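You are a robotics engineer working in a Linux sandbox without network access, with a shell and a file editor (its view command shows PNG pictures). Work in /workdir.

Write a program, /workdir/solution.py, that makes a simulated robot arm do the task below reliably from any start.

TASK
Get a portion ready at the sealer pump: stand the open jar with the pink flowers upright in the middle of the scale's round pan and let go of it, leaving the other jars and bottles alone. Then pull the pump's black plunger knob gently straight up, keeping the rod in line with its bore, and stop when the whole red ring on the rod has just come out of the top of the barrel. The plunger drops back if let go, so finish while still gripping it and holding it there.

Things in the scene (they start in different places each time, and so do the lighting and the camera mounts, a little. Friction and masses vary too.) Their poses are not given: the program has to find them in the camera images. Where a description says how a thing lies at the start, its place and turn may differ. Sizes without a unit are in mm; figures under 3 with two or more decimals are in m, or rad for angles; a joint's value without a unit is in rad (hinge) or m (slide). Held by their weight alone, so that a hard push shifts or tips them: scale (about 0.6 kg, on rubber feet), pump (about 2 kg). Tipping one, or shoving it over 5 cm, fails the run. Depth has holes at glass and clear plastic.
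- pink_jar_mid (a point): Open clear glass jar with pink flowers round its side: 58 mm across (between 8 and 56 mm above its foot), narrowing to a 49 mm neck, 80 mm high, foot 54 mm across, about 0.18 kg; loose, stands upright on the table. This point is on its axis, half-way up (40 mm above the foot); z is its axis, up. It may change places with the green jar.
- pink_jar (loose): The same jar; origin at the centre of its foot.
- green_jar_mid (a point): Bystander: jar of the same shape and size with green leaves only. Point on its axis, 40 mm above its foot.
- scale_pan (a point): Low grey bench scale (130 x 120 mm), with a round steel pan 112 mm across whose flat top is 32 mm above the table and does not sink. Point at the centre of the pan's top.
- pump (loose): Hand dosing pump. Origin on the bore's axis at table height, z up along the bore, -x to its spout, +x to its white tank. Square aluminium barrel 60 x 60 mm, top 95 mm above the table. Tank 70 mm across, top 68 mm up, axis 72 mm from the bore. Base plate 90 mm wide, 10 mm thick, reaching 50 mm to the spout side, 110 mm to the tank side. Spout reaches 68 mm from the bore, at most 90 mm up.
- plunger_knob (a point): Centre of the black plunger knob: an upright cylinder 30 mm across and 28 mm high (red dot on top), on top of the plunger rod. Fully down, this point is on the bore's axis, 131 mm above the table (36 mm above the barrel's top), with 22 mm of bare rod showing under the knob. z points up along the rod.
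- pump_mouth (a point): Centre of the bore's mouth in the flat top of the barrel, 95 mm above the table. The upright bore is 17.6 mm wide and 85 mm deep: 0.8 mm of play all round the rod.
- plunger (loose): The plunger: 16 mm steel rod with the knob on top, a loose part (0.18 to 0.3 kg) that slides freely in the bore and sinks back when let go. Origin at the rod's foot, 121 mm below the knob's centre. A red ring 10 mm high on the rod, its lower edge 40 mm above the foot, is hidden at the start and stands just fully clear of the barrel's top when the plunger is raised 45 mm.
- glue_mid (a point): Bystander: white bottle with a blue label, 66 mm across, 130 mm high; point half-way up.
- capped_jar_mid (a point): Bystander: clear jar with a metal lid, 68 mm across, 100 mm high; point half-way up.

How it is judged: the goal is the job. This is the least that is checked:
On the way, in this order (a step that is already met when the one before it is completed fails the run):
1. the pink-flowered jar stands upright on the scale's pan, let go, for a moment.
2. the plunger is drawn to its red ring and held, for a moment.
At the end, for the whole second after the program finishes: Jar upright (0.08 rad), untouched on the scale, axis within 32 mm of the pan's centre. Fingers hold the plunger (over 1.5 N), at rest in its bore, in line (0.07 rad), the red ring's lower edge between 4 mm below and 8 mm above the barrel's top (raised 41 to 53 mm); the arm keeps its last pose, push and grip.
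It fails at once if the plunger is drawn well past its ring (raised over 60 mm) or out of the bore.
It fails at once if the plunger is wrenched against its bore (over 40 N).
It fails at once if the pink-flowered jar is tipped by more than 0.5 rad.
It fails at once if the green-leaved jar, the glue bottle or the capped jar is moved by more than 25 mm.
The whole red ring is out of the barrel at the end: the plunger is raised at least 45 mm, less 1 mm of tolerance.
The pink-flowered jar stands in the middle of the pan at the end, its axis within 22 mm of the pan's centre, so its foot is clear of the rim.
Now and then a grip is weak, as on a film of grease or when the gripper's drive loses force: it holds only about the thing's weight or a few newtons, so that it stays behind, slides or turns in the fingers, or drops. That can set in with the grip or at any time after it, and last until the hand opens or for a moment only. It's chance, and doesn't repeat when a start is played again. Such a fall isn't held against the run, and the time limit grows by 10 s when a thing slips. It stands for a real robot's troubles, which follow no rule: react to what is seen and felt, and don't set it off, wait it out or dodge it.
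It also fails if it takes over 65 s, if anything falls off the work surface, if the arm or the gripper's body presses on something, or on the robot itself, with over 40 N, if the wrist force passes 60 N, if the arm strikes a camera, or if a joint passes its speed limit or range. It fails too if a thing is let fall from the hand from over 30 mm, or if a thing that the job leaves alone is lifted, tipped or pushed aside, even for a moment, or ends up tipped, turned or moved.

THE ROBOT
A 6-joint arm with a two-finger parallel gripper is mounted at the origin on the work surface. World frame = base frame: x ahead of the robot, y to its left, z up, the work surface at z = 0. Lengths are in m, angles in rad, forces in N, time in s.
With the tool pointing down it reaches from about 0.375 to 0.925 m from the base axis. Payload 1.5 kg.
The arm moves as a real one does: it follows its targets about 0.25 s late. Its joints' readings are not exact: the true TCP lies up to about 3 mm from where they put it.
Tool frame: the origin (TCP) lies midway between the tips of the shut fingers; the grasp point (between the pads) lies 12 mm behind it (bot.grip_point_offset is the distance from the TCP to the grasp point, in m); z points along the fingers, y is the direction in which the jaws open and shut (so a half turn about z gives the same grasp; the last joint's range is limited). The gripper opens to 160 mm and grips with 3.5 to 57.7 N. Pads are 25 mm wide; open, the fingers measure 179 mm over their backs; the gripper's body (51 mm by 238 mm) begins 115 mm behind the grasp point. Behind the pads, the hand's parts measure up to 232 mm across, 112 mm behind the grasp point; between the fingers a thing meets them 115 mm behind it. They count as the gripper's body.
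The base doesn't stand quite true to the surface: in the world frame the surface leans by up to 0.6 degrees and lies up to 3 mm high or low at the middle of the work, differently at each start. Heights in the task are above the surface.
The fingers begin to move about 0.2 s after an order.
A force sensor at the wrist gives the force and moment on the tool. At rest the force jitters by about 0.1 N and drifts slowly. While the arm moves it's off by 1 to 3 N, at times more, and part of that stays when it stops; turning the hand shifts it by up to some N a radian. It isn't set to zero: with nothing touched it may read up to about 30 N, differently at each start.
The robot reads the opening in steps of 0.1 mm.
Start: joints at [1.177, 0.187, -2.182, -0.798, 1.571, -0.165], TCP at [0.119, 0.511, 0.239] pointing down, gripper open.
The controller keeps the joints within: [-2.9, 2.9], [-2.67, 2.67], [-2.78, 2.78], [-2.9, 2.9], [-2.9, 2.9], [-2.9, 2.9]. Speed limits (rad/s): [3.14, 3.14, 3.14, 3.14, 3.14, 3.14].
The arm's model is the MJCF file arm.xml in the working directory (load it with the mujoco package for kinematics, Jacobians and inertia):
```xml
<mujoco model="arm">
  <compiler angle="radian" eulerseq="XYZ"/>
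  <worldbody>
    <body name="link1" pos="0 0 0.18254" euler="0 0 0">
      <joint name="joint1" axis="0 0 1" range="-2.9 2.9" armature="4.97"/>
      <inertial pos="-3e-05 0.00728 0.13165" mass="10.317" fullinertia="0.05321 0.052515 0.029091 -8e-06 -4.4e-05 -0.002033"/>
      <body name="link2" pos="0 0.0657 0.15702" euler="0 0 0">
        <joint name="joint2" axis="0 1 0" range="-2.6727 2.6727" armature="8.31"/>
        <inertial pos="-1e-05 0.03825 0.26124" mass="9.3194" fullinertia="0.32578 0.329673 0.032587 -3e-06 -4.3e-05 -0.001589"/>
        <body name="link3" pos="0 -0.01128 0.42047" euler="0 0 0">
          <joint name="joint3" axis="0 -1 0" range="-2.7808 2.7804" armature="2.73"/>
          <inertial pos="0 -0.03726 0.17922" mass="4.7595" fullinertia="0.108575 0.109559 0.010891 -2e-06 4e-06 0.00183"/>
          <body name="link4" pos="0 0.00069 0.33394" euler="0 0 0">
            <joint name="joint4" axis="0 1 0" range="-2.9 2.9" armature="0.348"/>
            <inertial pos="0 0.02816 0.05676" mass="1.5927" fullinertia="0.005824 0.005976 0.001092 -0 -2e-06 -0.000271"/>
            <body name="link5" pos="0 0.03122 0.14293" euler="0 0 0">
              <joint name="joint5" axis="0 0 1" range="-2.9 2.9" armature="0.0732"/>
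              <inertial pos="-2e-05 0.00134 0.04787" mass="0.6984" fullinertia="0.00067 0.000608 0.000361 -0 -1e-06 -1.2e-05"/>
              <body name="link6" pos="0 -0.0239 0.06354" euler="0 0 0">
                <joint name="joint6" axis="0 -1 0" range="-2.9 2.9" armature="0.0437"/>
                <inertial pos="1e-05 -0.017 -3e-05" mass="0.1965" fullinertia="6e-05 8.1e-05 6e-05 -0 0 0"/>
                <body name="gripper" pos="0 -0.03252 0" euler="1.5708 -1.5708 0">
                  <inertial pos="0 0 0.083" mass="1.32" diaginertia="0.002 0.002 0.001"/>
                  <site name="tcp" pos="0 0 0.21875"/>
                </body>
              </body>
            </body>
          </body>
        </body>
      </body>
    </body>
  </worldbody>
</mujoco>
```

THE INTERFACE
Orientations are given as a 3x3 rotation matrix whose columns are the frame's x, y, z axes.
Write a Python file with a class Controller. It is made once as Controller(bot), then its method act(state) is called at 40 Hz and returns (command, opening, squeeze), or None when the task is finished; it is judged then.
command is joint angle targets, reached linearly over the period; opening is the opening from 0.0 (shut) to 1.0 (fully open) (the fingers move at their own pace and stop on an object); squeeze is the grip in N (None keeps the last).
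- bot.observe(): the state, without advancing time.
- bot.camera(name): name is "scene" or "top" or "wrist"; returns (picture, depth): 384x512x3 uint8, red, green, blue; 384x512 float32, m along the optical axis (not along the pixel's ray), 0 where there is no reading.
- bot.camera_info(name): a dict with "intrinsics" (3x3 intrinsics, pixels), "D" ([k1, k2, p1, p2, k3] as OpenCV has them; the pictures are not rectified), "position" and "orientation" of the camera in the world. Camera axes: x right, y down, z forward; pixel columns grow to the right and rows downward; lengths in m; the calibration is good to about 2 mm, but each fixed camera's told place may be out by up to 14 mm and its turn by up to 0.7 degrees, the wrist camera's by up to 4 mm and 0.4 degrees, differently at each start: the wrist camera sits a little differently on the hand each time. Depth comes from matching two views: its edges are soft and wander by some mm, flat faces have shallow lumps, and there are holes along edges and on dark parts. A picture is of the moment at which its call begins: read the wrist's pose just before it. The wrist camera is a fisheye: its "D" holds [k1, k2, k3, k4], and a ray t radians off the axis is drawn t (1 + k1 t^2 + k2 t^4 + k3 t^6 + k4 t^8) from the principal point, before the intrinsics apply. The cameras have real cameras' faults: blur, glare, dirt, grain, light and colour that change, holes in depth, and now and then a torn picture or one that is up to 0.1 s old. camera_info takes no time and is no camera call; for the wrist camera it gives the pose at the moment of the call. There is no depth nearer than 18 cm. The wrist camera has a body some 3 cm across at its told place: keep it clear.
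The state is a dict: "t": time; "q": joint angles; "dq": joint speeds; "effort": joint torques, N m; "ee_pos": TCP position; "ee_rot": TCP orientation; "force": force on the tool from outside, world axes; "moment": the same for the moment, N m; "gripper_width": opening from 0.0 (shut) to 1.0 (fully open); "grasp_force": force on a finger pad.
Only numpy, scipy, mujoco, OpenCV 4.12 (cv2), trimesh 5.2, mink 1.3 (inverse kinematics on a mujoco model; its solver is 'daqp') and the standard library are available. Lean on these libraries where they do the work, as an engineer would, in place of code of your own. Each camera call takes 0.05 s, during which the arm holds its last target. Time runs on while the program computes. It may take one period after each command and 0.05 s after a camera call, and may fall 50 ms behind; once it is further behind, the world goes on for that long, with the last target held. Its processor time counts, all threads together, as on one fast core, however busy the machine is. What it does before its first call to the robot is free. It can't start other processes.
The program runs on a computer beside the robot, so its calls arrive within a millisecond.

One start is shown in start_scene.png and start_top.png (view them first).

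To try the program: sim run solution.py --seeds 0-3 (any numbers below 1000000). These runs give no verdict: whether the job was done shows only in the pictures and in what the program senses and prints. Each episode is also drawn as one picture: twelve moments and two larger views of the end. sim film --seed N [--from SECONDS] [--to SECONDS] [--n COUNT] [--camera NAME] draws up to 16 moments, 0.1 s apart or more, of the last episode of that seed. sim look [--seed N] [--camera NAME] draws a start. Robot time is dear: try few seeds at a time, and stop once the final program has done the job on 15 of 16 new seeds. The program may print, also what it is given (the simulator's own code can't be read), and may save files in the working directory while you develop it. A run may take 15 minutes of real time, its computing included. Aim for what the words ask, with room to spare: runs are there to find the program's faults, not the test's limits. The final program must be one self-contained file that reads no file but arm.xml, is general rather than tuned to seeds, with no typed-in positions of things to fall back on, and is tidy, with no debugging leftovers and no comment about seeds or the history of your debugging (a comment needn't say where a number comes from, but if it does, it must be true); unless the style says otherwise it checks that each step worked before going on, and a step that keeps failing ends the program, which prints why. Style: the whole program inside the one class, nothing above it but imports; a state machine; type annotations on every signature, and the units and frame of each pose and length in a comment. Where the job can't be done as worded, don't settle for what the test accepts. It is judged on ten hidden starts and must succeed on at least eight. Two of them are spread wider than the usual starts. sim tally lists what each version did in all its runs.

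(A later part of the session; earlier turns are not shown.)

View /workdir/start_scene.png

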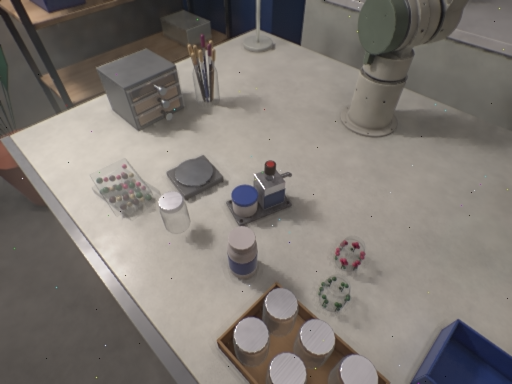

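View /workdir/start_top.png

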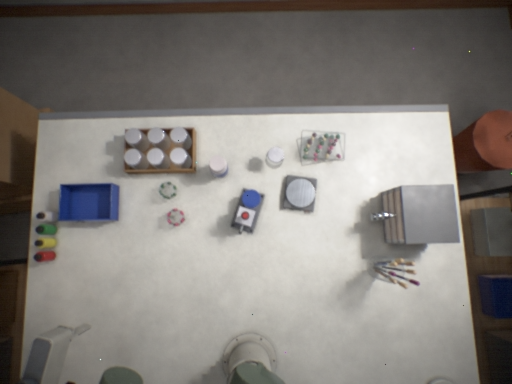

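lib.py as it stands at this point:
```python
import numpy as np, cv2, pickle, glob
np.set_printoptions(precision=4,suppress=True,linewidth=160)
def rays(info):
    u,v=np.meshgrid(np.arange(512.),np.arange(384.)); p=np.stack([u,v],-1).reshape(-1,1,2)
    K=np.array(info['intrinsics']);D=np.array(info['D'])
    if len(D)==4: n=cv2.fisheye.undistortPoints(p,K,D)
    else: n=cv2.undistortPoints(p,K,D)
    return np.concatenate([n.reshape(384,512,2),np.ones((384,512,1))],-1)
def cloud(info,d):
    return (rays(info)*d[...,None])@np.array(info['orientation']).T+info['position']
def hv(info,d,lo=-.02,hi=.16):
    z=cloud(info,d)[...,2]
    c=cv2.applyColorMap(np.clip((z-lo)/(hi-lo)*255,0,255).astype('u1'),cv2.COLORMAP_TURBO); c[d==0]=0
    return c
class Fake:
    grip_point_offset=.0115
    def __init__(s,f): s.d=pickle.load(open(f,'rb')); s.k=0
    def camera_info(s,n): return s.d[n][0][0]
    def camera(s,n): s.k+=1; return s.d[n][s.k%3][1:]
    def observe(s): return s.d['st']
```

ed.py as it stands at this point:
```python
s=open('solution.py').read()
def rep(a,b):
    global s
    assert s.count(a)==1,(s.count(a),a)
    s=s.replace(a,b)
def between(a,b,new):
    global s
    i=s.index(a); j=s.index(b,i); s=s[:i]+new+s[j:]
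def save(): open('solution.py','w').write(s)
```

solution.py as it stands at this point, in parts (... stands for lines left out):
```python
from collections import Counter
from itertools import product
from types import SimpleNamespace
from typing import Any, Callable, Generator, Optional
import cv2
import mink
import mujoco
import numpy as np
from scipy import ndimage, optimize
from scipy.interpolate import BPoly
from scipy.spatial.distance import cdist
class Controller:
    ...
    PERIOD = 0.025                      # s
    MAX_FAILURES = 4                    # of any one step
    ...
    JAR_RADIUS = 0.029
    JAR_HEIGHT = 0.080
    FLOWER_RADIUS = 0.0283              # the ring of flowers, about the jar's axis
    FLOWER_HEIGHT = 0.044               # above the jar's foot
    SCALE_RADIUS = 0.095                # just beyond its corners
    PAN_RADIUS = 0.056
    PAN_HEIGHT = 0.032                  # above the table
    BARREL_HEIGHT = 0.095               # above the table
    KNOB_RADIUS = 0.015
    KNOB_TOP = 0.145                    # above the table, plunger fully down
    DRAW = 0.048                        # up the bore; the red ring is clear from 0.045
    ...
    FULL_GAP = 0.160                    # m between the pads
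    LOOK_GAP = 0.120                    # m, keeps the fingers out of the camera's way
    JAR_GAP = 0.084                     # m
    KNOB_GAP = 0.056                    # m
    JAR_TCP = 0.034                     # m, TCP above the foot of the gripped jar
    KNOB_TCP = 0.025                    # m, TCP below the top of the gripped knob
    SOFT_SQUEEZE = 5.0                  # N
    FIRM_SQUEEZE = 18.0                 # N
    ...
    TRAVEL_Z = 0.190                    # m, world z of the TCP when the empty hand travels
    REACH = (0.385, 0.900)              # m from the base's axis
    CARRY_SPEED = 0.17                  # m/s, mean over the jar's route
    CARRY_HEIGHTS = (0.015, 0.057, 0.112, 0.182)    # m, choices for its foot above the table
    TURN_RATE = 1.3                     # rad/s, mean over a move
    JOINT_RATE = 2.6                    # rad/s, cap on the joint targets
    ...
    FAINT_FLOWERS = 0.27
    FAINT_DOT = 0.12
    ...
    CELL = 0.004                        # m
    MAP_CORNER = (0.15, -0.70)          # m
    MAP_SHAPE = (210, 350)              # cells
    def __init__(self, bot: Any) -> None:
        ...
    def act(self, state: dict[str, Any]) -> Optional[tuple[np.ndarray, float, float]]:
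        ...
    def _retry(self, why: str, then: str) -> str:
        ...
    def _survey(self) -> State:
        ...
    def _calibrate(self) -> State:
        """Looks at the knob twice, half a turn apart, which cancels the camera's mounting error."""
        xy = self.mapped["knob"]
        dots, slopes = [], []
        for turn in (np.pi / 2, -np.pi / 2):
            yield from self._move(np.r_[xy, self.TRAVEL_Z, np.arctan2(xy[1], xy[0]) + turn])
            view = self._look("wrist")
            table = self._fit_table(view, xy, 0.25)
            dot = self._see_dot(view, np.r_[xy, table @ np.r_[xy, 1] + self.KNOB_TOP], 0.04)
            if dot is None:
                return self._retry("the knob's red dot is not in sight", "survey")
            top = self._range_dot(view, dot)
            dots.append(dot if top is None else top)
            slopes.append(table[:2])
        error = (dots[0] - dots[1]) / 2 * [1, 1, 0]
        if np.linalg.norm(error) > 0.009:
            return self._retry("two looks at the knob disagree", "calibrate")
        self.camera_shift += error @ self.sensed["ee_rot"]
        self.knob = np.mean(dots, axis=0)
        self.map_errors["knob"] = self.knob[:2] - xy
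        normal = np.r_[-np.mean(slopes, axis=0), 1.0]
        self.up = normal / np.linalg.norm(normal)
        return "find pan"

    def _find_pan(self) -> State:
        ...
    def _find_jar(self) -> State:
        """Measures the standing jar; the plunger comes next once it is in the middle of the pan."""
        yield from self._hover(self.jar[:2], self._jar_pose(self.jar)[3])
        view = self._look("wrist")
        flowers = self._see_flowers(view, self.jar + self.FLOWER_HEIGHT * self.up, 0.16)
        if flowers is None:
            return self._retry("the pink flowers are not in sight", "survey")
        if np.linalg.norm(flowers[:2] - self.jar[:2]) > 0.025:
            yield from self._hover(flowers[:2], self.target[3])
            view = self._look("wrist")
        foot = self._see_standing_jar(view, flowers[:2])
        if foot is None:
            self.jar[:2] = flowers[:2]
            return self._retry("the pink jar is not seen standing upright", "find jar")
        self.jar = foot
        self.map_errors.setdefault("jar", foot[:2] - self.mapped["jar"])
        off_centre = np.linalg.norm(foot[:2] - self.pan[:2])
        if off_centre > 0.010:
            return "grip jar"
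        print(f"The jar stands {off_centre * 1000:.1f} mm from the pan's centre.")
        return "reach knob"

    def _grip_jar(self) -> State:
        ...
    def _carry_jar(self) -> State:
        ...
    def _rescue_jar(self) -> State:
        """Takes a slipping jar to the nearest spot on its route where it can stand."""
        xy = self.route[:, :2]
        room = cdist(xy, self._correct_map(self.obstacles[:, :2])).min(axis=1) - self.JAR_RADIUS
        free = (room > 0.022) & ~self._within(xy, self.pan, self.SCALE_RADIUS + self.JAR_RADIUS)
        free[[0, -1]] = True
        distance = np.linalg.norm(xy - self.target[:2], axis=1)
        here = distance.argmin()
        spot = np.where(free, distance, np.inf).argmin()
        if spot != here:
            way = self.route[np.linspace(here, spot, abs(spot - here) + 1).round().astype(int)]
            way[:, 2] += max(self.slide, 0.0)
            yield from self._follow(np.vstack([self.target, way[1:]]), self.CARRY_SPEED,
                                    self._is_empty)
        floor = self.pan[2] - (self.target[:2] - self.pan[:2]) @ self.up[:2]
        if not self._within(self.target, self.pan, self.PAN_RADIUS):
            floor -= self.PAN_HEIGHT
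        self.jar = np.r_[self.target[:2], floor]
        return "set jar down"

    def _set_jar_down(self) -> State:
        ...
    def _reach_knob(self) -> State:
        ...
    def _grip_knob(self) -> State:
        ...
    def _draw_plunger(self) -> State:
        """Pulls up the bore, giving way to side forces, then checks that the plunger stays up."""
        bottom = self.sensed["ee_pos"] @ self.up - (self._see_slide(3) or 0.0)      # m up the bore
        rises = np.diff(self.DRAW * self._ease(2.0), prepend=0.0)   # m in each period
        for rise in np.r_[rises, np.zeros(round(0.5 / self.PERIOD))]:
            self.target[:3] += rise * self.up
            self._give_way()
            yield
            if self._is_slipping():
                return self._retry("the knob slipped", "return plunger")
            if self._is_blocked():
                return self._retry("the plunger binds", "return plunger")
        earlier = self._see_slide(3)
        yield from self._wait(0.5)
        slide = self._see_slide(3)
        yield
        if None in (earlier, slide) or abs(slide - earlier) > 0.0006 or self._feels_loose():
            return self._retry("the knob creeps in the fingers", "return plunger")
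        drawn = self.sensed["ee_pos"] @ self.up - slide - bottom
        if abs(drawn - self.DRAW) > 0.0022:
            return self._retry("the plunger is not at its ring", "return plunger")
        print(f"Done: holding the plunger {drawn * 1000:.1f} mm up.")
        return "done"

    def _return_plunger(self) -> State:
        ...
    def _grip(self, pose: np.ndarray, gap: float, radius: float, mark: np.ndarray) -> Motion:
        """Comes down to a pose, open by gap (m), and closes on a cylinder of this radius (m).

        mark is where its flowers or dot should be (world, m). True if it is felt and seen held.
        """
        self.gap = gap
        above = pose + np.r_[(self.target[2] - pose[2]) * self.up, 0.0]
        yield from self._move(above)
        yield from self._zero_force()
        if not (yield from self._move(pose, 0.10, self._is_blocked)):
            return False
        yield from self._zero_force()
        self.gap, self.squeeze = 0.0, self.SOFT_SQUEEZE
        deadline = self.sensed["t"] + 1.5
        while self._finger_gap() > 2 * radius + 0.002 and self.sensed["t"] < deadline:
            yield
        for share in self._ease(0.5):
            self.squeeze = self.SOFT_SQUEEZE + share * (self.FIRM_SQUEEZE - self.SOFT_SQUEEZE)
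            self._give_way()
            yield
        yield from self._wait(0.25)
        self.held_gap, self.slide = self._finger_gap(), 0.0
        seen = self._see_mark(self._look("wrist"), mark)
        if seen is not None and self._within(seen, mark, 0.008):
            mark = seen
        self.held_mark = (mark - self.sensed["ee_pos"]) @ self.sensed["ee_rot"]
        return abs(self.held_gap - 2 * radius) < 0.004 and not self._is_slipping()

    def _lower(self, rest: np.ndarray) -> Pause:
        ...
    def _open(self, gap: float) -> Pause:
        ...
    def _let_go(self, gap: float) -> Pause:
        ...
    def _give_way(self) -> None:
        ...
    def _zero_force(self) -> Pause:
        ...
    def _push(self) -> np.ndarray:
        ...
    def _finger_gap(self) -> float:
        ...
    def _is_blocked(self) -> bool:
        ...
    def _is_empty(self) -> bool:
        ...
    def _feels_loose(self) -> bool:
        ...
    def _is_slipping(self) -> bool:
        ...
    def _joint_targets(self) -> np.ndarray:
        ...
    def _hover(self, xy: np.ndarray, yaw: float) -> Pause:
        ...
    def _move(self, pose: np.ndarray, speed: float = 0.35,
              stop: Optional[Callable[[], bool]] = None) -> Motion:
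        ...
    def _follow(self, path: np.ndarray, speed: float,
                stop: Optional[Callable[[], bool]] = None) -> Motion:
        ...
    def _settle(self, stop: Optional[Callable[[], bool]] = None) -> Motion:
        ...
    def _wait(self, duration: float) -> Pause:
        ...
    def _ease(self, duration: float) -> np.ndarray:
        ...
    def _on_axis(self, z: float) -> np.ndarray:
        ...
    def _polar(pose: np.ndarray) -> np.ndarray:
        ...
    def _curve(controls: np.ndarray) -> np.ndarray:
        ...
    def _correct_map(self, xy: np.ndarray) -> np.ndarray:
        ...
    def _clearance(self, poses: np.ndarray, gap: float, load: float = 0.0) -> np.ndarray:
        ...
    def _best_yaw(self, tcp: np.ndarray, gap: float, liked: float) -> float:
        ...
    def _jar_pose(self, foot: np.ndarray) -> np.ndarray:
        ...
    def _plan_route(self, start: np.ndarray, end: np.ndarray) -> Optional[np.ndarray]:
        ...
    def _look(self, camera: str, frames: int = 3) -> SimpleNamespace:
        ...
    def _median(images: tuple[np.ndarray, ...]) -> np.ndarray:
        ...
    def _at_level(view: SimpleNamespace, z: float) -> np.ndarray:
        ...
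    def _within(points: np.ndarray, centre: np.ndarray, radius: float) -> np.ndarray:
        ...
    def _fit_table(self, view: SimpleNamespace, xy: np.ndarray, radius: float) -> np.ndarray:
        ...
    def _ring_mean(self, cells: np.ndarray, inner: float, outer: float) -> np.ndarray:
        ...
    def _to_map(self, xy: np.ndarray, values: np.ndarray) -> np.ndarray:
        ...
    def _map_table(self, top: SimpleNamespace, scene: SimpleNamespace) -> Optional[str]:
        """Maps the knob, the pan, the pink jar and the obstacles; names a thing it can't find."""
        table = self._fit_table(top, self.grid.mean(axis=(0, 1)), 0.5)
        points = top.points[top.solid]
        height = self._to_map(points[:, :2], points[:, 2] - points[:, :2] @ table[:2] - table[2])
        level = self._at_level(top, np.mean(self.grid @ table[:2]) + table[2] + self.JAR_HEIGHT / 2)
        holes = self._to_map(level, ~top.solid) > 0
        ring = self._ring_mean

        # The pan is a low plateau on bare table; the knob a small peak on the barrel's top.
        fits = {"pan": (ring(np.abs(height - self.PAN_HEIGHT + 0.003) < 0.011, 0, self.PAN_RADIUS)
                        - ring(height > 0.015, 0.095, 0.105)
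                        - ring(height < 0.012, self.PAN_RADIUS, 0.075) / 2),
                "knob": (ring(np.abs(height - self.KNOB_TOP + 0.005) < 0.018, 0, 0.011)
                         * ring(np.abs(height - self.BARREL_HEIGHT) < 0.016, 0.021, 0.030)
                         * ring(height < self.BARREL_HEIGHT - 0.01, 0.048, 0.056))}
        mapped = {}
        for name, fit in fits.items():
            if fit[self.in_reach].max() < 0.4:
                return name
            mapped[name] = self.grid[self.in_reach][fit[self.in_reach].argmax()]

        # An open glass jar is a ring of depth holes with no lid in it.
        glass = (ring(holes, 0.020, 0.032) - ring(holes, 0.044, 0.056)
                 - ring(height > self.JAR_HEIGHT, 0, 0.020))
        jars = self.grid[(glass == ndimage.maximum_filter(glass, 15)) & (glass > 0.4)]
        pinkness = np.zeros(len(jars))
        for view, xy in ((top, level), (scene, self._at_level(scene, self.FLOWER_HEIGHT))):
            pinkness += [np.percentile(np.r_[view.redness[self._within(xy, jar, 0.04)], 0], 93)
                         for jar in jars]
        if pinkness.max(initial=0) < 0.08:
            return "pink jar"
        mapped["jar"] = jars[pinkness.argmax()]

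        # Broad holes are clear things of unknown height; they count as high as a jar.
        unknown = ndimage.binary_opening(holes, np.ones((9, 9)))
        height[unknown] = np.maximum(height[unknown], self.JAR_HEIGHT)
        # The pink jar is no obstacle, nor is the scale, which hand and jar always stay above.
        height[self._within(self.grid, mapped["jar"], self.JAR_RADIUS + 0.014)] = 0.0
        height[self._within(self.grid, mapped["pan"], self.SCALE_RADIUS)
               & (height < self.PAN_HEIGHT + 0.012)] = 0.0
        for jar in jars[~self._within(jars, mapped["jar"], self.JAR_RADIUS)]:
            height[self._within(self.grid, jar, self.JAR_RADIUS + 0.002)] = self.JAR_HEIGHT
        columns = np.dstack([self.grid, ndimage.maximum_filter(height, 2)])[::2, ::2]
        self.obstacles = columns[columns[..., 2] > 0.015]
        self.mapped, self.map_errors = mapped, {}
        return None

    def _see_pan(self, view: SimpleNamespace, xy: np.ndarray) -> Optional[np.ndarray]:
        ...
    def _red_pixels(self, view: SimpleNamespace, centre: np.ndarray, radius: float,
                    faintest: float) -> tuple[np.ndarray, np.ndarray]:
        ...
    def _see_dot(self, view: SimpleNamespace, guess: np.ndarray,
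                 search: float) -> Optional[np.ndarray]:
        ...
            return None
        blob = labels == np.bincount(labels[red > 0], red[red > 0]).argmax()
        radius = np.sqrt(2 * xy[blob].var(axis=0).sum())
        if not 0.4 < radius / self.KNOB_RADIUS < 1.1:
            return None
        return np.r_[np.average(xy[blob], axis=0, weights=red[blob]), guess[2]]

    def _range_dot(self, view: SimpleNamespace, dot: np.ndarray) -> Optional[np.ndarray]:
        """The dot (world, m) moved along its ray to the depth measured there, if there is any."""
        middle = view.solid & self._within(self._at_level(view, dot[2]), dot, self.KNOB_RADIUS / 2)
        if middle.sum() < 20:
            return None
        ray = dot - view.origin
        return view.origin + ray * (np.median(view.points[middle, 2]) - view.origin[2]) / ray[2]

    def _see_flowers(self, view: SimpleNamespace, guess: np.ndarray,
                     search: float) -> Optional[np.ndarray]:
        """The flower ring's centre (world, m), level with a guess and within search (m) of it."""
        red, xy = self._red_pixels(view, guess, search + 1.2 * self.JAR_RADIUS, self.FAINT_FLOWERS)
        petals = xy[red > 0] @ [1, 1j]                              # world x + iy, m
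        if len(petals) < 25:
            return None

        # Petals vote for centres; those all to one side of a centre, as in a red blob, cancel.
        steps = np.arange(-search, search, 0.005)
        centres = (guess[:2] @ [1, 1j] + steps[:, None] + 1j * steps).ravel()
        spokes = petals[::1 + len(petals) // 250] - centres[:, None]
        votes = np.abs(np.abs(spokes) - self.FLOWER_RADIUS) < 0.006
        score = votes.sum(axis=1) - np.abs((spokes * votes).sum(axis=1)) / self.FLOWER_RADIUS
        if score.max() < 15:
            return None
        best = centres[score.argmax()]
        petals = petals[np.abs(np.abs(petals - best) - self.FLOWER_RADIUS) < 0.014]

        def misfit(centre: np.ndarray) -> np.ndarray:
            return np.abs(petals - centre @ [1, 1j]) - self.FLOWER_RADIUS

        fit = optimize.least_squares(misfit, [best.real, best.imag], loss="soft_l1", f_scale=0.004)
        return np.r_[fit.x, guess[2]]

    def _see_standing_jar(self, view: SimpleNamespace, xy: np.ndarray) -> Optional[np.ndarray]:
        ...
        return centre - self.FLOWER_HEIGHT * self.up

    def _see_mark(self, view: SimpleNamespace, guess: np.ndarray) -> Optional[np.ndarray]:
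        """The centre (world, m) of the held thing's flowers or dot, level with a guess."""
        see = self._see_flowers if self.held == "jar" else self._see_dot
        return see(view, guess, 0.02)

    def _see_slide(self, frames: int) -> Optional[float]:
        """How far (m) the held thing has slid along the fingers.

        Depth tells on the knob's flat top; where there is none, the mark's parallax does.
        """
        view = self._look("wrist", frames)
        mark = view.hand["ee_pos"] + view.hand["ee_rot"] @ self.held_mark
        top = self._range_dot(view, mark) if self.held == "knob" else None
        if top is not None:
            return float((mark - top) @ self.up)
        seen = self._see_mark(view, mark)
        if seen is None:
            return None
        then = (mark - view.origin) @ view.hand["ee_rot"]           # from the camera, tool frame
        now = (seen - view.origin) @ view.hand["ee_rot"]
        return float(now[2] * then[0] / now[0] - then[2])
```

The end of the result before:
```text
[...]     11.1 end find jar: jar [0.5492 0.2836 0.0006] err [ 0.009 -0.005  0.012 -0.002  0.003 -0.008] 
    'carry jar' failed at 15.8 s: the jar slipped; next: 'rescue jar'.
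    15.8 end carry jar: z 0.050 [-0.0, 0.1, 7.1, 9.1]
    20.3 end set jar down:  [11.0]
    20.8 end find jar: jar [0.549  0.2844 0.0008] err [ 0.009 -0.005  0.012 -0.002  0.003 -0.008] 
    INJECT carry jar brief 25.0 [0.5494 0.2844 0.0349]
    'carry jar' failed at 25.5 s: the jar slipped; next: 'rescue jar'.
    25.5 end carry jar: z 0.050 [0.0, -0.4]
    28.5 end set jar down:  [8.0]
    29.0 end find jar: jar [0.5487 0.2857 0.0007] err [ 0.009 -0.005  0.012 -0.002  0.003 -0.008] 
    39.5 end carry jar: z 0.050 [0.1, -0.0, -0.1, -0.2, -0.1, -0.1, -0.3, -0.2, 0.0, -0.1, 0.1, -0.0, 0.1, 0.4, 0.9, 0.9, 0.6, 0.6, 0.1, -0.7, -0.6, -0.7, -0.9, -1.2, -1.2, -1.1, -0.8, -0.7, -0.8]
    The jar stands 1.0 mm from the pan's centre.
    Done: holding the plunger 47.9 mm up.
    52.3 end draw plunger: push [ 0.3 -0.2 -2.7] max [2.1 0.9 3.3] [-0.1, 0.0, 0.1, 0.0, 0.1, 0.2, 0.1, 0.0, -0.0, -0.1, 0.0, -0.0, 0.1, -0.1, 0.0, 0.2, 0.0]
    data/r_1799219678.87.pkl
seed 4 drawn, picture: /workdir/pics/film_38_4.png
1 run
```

```bash
cd /workdir; python - <<'E'
from lib import *
for f in sorted(glob.glob('data/r_*')):
    log,pics,info=pickle.load(open(f,'rb')); R=[];N=[]
    for p in pics:
        if p[1]!='wrist' or p[0] not in('carry jar','set jar down'): continue
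        im=p[4].astype('f4'); r,g,b=cv2.split(im/(np.median(im[:120:4,::4],axis=(0,1))+1)); x=(r-g-np.maximum(g-b,0))
        if 'RY' not in globals(): RY=rays(p[3])[120:280,160:350]
        X=((RY*p[5][...,None]/1e4)@p[3]['orientation'].T+p[3]['position']-p[2]['ee_pos'])@p[2]['ee_rot']
        m=(x>.25)&(p[5]>0)&(np.hypot(X[...,0],X[...,1])<.055); N.append(m.sum()); R.append(np.median(X[m,2])*1e3 if m.any() else np.nan)
    R=np.array(R); print(f[-10:],min(N),max(N),R[0].round(1),(R-R[0]).round(1) if not np.ptp(R)<3 else np.ptp(R).round(1))
E
```

```text
603.81.pkl 120 249 -11.7 [ 0.   0.2  0.1 -1.5 -1.2 -2.3 -2.1 -1.7 -2.8  0.1  0.4  0.1  0.3  0.1  0.6  0.7  0.6  0.4 -0.7 -0.3  0.1 -0. ]
504.62.pkl 146 202 -10.2 2.0
506.12.pkl 209 247 -9.7 1.0
506.24.pkl 130 252 -11.6 2.8
509.84.pkl 90 234 -11.6 2.4
848.20.pkl 137 239 -10.3 1.2
850.24.pkl 145 223 -10.0 2.3
851.67.pkl 174 235 -10.2 0.6
853.21.pkl 216 271 -10.6 0.8
900.74.pkl 178 247 -11.4 0.9
905.00.pkl 191 226 -10.1 0.9
906.09.pkl 230 275 -11.5 0.7
910.68.pkl 181 248 -11.1 0.7
027.44.pkl 130 217 -9.7 [ 0.   1.4 31.  37.3 41.8 45.5 50.5 50.6 50.6  0.5  0.3 -0.3  0.5  0.   0.1  0.1 -0.5  0.3  0.1  0.1  0.1  0.4  0.1  0.4  0.5  0.1  0.3  0.2  0.2  0.2  0.4]
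064.79.pkl 0 242 -10.9 [ 0.  -0.1 -0.   0.1 -0.1  0.4 -0.3  0.3  0.1  0.4 -0.   0.2  nan  nan  nan]
136.57.pkl 158 217 -11.2 1.8
179.74.pkl 175 202 -10.6 1.1
581.95.pkl 2 219 -10.0 [  0.   -0.2  -0.2  -0.4  -0.7  -0.4  -0.3  -0.5  -0.3  -0.4  -0.4  -0.1  -0.2  -0.5  -0.4 111.6  83.6  95.2  99.6  55.3  97.7  57.2]
607.48.pkl 158 249 -11.1 [ 0.  -0.   0.1 -0.5  0.1  0.1 -0.2  0.3  0.1  0.2  0.3  0.2  0.3  0.4 -0.1 15.6 15.9 15.7 16.5 17.3 15.2 15.1 14.9 14.9 15.8 16.2 16.  15.8  0.3  0.6  0.4
  0.4  0.4  0.3  0.2  0.5  0.4  0.2  0.1  0.2  0.3  0.5  0.   0.2  0.6]
678.87.pkl 152 217 -10.9 [ 0.  -0.4  9.3 11.3 12.8 13.3 13.6 13.7 13.7  0.6  0.5 13.9 14.4 14.3 -0.   0.2  0.1  0.1  0.2 -0.1 -0.1  0.2  0.1  0.1  0.3  0.6  0.2  0.5  0.6  0.4  0.9
  0.9  1.3 -0.2  0.5  0.9  0.1  0.3  0.3  0.4  0.4  0.4  0.4  0.2 -0.1]
```

```bash
cd /workdir; python - <<'E'
from ed import *
between("    def _range_dot","    def _see_flowers","")
rep('''    def _see_slide''','''    def _range_mark(self, view: SimpleNamespace, mark: np.ndarray,
                    thing: str) -> Optional[np.ndarray]:
        """The jar's or knob's mark (world, m) moved along its ray to its measured depth, if any."""
        if thing == "jar":
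            pixels = self._red_pixels(view, mark, 1.8 * self.JAR_RADIUS, self.FAINT_FLOWERS)[0] > 0
        else:
            pixels = self._within(self._at_level(view, mark[2]), mark, self.KNOB_RADIUS / 2)
        levels = view.points[pixels & view.solid, 2]
        if len(levels) < 20:
            return None
        ray = mark - view.origin
        return view.origin + ray * (np.median(levels) - view.origin[2]) / ray[2]

    def _see_slide''')
rep("self._range_dot(view, dot)",'self._range_mark(view, dot, "knob")')
rep('''        top = self._range_dot(view, mark) if self.held == "knob" else None
        if top is not None:
            return float((mark - top) @ self.up)
''','''        ranged = self._range_mark(view, mark, self.held)
        if ranged is not None:
            return float((mark - ranged) @ self.up)
''')
rep("Depth tells on the knob's flat top; where there is none, the mark's parallax does.","The depth of its mark tells; where there is none, the mark's parallax does.")
rep('''        seen = self._see_mark(self._look("wrist"), mark)
''','''        view = self._look("wrist")
        seen = self._see_mark(view, mark)
''')
rep('''            mark = seen
''','''            mark = seen
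        ranged = self._range_mark(view, mark, self.held)
        if ranged is not None and abs(ranged[2] - mark[2]) < 0.008:
            mark = ranged
''')
rep('''        bottom = self.sensed["ee_pos"] @ self.up - (self._see_slide(3) or 0.0)      # m up the bore
''','''        bottom = self.sensed["ee_pos"] @ self.up                    # m along the bore
''')
rep('''        self.map_errors.setdefault("jar", foot[:2] - self.mapped["jar"])
''','''        if "jar" not in self.map_errors:
            if not self._within(foot, self._correct_map(self.mapped["jar"]), 0.04):
                return self._retry("the pink jar is not where it was mapped", "survey")
            self.map_errors["jar"] = foot[:2] - self.mapped["jar"]
''')
rep("way[:, 2] += max(self.slide, 0.0)","way[:, 2] += np.clip(self.slide, 0.0, self.JAR_HEIGHT - self.JAR_TCP)")
save()
E
cat > marg.py <<'E'
from lib import *
src=open('solution.py').read().replace('        mapped["jar"] = jars','        print([round(float(f[self.in_reach].max()),2) for f in fits.values()],[(round(float(glass[tuple(np.rint((j-self.MAP_CORNER)/self.CELL).astype(int))]),2),round(float(p),2)) for j,p in zip(jars,pinkness)])\n        mapped["jar"] = jars')
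exec(src)
for f in sorted(glob.glob('data/[pr]_*')):
    if '/p_' in f: b=Fake(f)
    else:
        log,pics,_=pickle.load(open(f,'rb')); b=Fake.__new__(Fake); b.k=0; b.d={'st':log[0][0]}
        for n in('top','scene'): b.d[n]=[(p[3],p[4],(p[5]/1e4).astype('f4')) for p in pics if p[1]==n][:3]
    c=Controller(b); m=c._map_table(c._look('top'),c._look('scene')); assert m is None
E
python marg.py; awk 'length>100' solution.py
```

```text
[0.84, 0.99] [(0.47, 0.0), (0.73, 0.01), (0.78, 0.51), (0.53, 0.22), (0.5, 0.34), (0.51, 0.16), (0.46, 0.07), (0.4, 0.05), (0.4, 0.05), (0.49, 0.12), (0.48, 0.12), (0.46, 0.12)]
[0.86, 0.88] [(0.74, 0.46), (0.78, -0.01), (0.78, -0.01), (0.53, 0.12), (0.51, 0.23), (0.53, 0.29), (0.45, 0.06)]
[0.82, 0.99] [(0.42, 0.01), (0.8, -0.03), (0.76, 0.53), (0.53, 0.28), (0.5, 0.14), (0.53, 0.07), (0.44, 0.07)]
[0.87, 0.93] [(0.72, 0.68), (0.76, 0.05), (0.54, 0.25), (0.5, 0.25), (0.54, 0.12), (0.43, 0.14), (0.43, 0.02), (0.55, 0.07), (0.41, 0.04), (0.41, 0.04), (0.42, 0.04), (0.41, 0.01), (0.44, 0.01)]
[0.84, 0.94] [(0.75, -0.0), (0.79, 0.53), (0.53, 0.22), (0.51, 0.31), (0.52, 0.26), (0.43, 0.12), (0.48, 0.04), (0.46, 0.04), (0.46, 0.04), (0.45, 0.04), (0.45, 0.01)]
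[0.83, 0.95] [(0.69, 0.37), (0.78, -0.03), (0.54, 0.13), (0.5, 0.24), (0.53, 0.15), (0.44, 0.03), (0.44, -0.04), (0.5, -0.03)]
[0.83, 0.99] [(0.66, 0.62), (0.8, -0.01), (0.53, 0.22), (0.52, 0.29), (0.51, 0.13), (0.44, 0.06), (0.46, 0.2), (0.46, 0.18), (0.46, 0.18), (0.43, 0.04), (0.43, 0.04), (0.5, 0.03), (0.46, 0.02), (0.54, 0.02), (0.46, 0.02), (0.46, 0.02)]
[0.84, 0.93] [(0.76, 0.42), (0.81, -0.01), (0.52, 0.17), (0.49, 0.24), (0.52, 0.15), (0.44, 0.07), (0.43, 0.14), (0.43, 0.14), (0.47, 0.15), (0.48, 0.1), (0.54, 0.05), (0.43, 0.04), (0.49, 0.05), (0.47, 0.06), (0.47, 0.06), (0.42, 0.06), (0.46, 0.06), (0.43, 0.05), (0.45, 0.03), (0.45, 0.03), (0.44, 0.03)]
[0.83, 0.94] [(0.82, -0.01), (0.72, 0.47), (0.52, 0.17), (0.49, 0.24), (0.54, 0.16), (0.44, 0.05), (0.41, 0.12), (0.46, 0.03), (0.46, 0.03), (0.46, 0.02), (0.46, 0.02), (0.46, 0.01), (0.4, 0.02), (0.41, 0.03)]
[0.83, 0.95] [(0.77, -0.01), (0.68, 0.43), (0.53, 0.26), (0.5, 0.36), (0.54, 0.18), (0.45, 0.1)]
[0.87, 1.0] [(0.77, -0.01), (0.79, 0.54), (0.52, 0.17), (0.51, 0.26), (0.53, 0.1), (0.45, 0.05), (0.52, 0.19), (0.44, 0.1), (0.41, 0.03), (0.41, 0.03)]
[0.82, 0.94] [(0.77, 0.58), (0.73, -0.0), (0.73, -0.0), (0.52, 0.22), (0.49, 0.26), (0.52, 0.18), (0.44, 0.1), (0.54, 0.02), (0.47, 0.02), (0.43, 0.02), (0.43, 0.02), (0.46, 0.01), (0.41, 0.01)]
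[0.84, 0.99] [(0.65, 0.31), (0.75, -0.01), (0.75, -0.01), (0.52, 0.12), (0.49, 0.2), (0.53, 0.16), (0.45, 0.05)]
[0.85, 0.96] [(0.77, -0.02), (0.77, -0.02), (0.8, 0.44), (0.52, 0.2), (0.49, 0.31), (0.53, 0.11), (0.46, 0.03)]
[0.84, 0.88] [(0.4, 0.01), (0.74, 0.45), (0.8, 0.01), (0.53, 0.13), (0.5, 0.23), (0.53, 0.3), (0.45, 0.06)]
[0.83, 0.93] [(0.74, 0.0), (0.8, 0.54), (0.53, 0.21), (0.51, 0.32), (0.52, 0.27), (0.43, 0.11), (0.41, 0.01), (0.41, 0.01), (0.41, 0.09), (0.46, 0.04), (0.4, 0.04), (0.45, 0.05), (0.54, 0.04), (0.54, 0.04), (0.44, 0.01), (0.42, 0.01), (0.41, 0.01)]
[0.83, 0.98] [(0.68, 0.63), (0.79, -0.01), (0.53, 0.22), (0.52, 0.3), (0.51, 0.13), (0.44, 0.06), (0.42, 0.2), (0.42, 0.2), (0.42, 0.2), (0.51, 0.04), (0.51, 0.04), (0.42, 0.03), (0.42, 0.02), (0.52, 0.02), (0.43, 0.02), (0.56, 0.02)]
[0.84, 0.88] [(0.4, 0.01), (0.74, 0.45), (0.8, 0.01), (0.53, 0.13), (0.5, 0.23), (0.53, 0.3), (0.45, 0.06)]
[0.86, 0.99] [(0.75, -0.01), (0.79, 0.54), (0.52, 0.17), (0.51, 0.26), (0.53, 0.11), (0.46, 0.06), (0.47, 0.19), (0.41, 0.1), (0.41, 0.1), (0.4, 0.03)]
[0.82, 0.92] [(0.75, -0.01), (0.66, 0.43), (0.53, 0.26), (0.5, 0.36), (0.54, 0.18), (0.45, 0.09), (0.4, 0.02)]
[0.84, 0.94] [(0.79, -0.01), (0.74, 0.48), (0.53, 0.16), (0.49, 0.25), (0.54, 0.12), (0.44, 0.05), (0.45, 0.09), (0.5, 0.02), (0.5, 0.02), (0.44, 0.02), (0.4, 0.03), (0.46, 0.02), (0.49, 0.02), (0.42, 0.01)]
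[0.81, 0.85] [(0.77, -0.0), (0.71, 0.43), (0.52, 0.08), (0.51, 0.25), (0.53, 0.13), (0.44, 0.03)]
[0.84, 0.95] [(0.7, 0.53), (0.7, 0.55), (0.76, 0.01), (0.76, 0.02), (0.51, 0.15), (0.5, 0.26), (0.53, 0.13), (0.46, 0.07), (0.42, 0.17), (0.49, 0.17), (0.47, 0.03), (0.41, 0.03), (0.41, 0.02), (0.44, 0.03), (0.41, 0.03), (0.44, 0.02), (0.43, 0.01)]
[0.82, 0.95] [(0.42, 0.0), (0.73, 0.56), (0.78, -0.03), (0.53, 0.23), (0.48, 0.24), (0.53, 0.1), (0.45, 0.1), (0.45, 0.09), (0.44, 0.15), (0.44, 0.01), (0.47, 0.02), (0.45, 0.02), (0.46, 0.01), (0.49, 0.01), (0.47, 0.01)]
[0.83, 0.89] [(0.48, -0.02), (0.73, -0.02), (0.7, 0.58), (0.7, 0.64), (0.51, 0.2), (0.5, 0.24), (0.55, 0.15), (0.45, 0.04), (0.48, 0.19), (0.51, 0.1), (0.46, 0.06), (0.54, 0.01), (0.51, -0.03)]
[0.82, 0.98] [(0.72, -0.0), (0.68, 0.58), (0.53, 0.15), (0.52, 0.32), (0.52, 0.27), (0.49, 0.09), (0.42, 0.01)]
[0.85, 0.94] [(0.78, 0.57), (0.77, 0.0), (0.53, 0.12), (0.48, 0.17), (0.53, 0.05), (0.47, 0.0), (0.46, 0.14), (0.51, 0.02)]
[0.83, 0.91] [(0.8, -0.03), (0.77, 0.54), (0.53, 0.29), (0.5, 0.14), (0.53, 0.06), (0.44, 0.06)]
[0.86, 0.91] [(0.7, 0.7), (0.74, 0.05), (0.54, 0.25), (0.5, 0.24), (0.54, 0.12), (0.43, 0.14), (0.41, 0.04), (0.4, 0.01), (0.41, 0.01)]
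[0.84, 0.99] [(0.7, 0.38), (0.78, -0.03), (0.54, 0.14), (0.5, 0.24), (0.53, 0.14), (0.44, 0.03), (0.43, -0.01), (0.46, -0.01), (0.46, -0.01), (0.46, -0.01), (0.43, -0.04), (0.49, -0.03), (0.42, -0.03), (0.41, -0.03), (0.41, -0.03)]
[0.82, 0.95] [(0.81, -0.01), (0.73, 0.46), (0.52, 0.18), (0.49, 0.25), (0.54, 0.16), (0.44, 0.07), (0.45, 0.12), (0.42, 0.02), (0.44, 0.03), (0.44, 0.02), (0.44, 0.02)]
[0.82, 0.93] [(0.76, 0.44), (0.81, 0.01), (0.52, 0.18), (0.49, 0.24), (0.52, 0.16), (0.44, 0.08), (0.49, 0.14), (0.49, 0.15), (0.47, 0.18), (0.45, 0.11), (0.47, 0.05), (0.43, 0.04), (0.41, 0.06), (0.43, 0.06), (0.42, 0.05), (0.42, 0.05), (0.43, 0.03), (0.47, 0.03)]
[0.86, 0.91] [(0.7, 0.7), (0.74, 0.05), (0.54, 0.25), (0.5, 0.24), (0.54, 0.12), (0.43, 0.14), (0.41, 0.04), (0.4, 0.01), (0.41, 0.01)]
[0.84, 0.99] [(0.7, 0.38), (0.78, -0.03), (0.54, 0.14), (0.5, 0.24), (0.53, 0.14), (0.44, 0.03), (0.43, -0.01), (0.46, -0.01), (0.46, -0.01), (0.46, -0.01), (0.43, -0.04), (0.49, -0.03), (0.42, -0.03), (0.41, -0.03), (0.41, -0.03)]
        if (yield from self._grip(self._jar_pose(self.jar), self.JAR_GAP, self.JAR_RADIUS, flowers)):
            route[:, 2] = (np.linspace(start[2] - start_height, end[2] - self.PAN_HEIGHT, len(route))
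```

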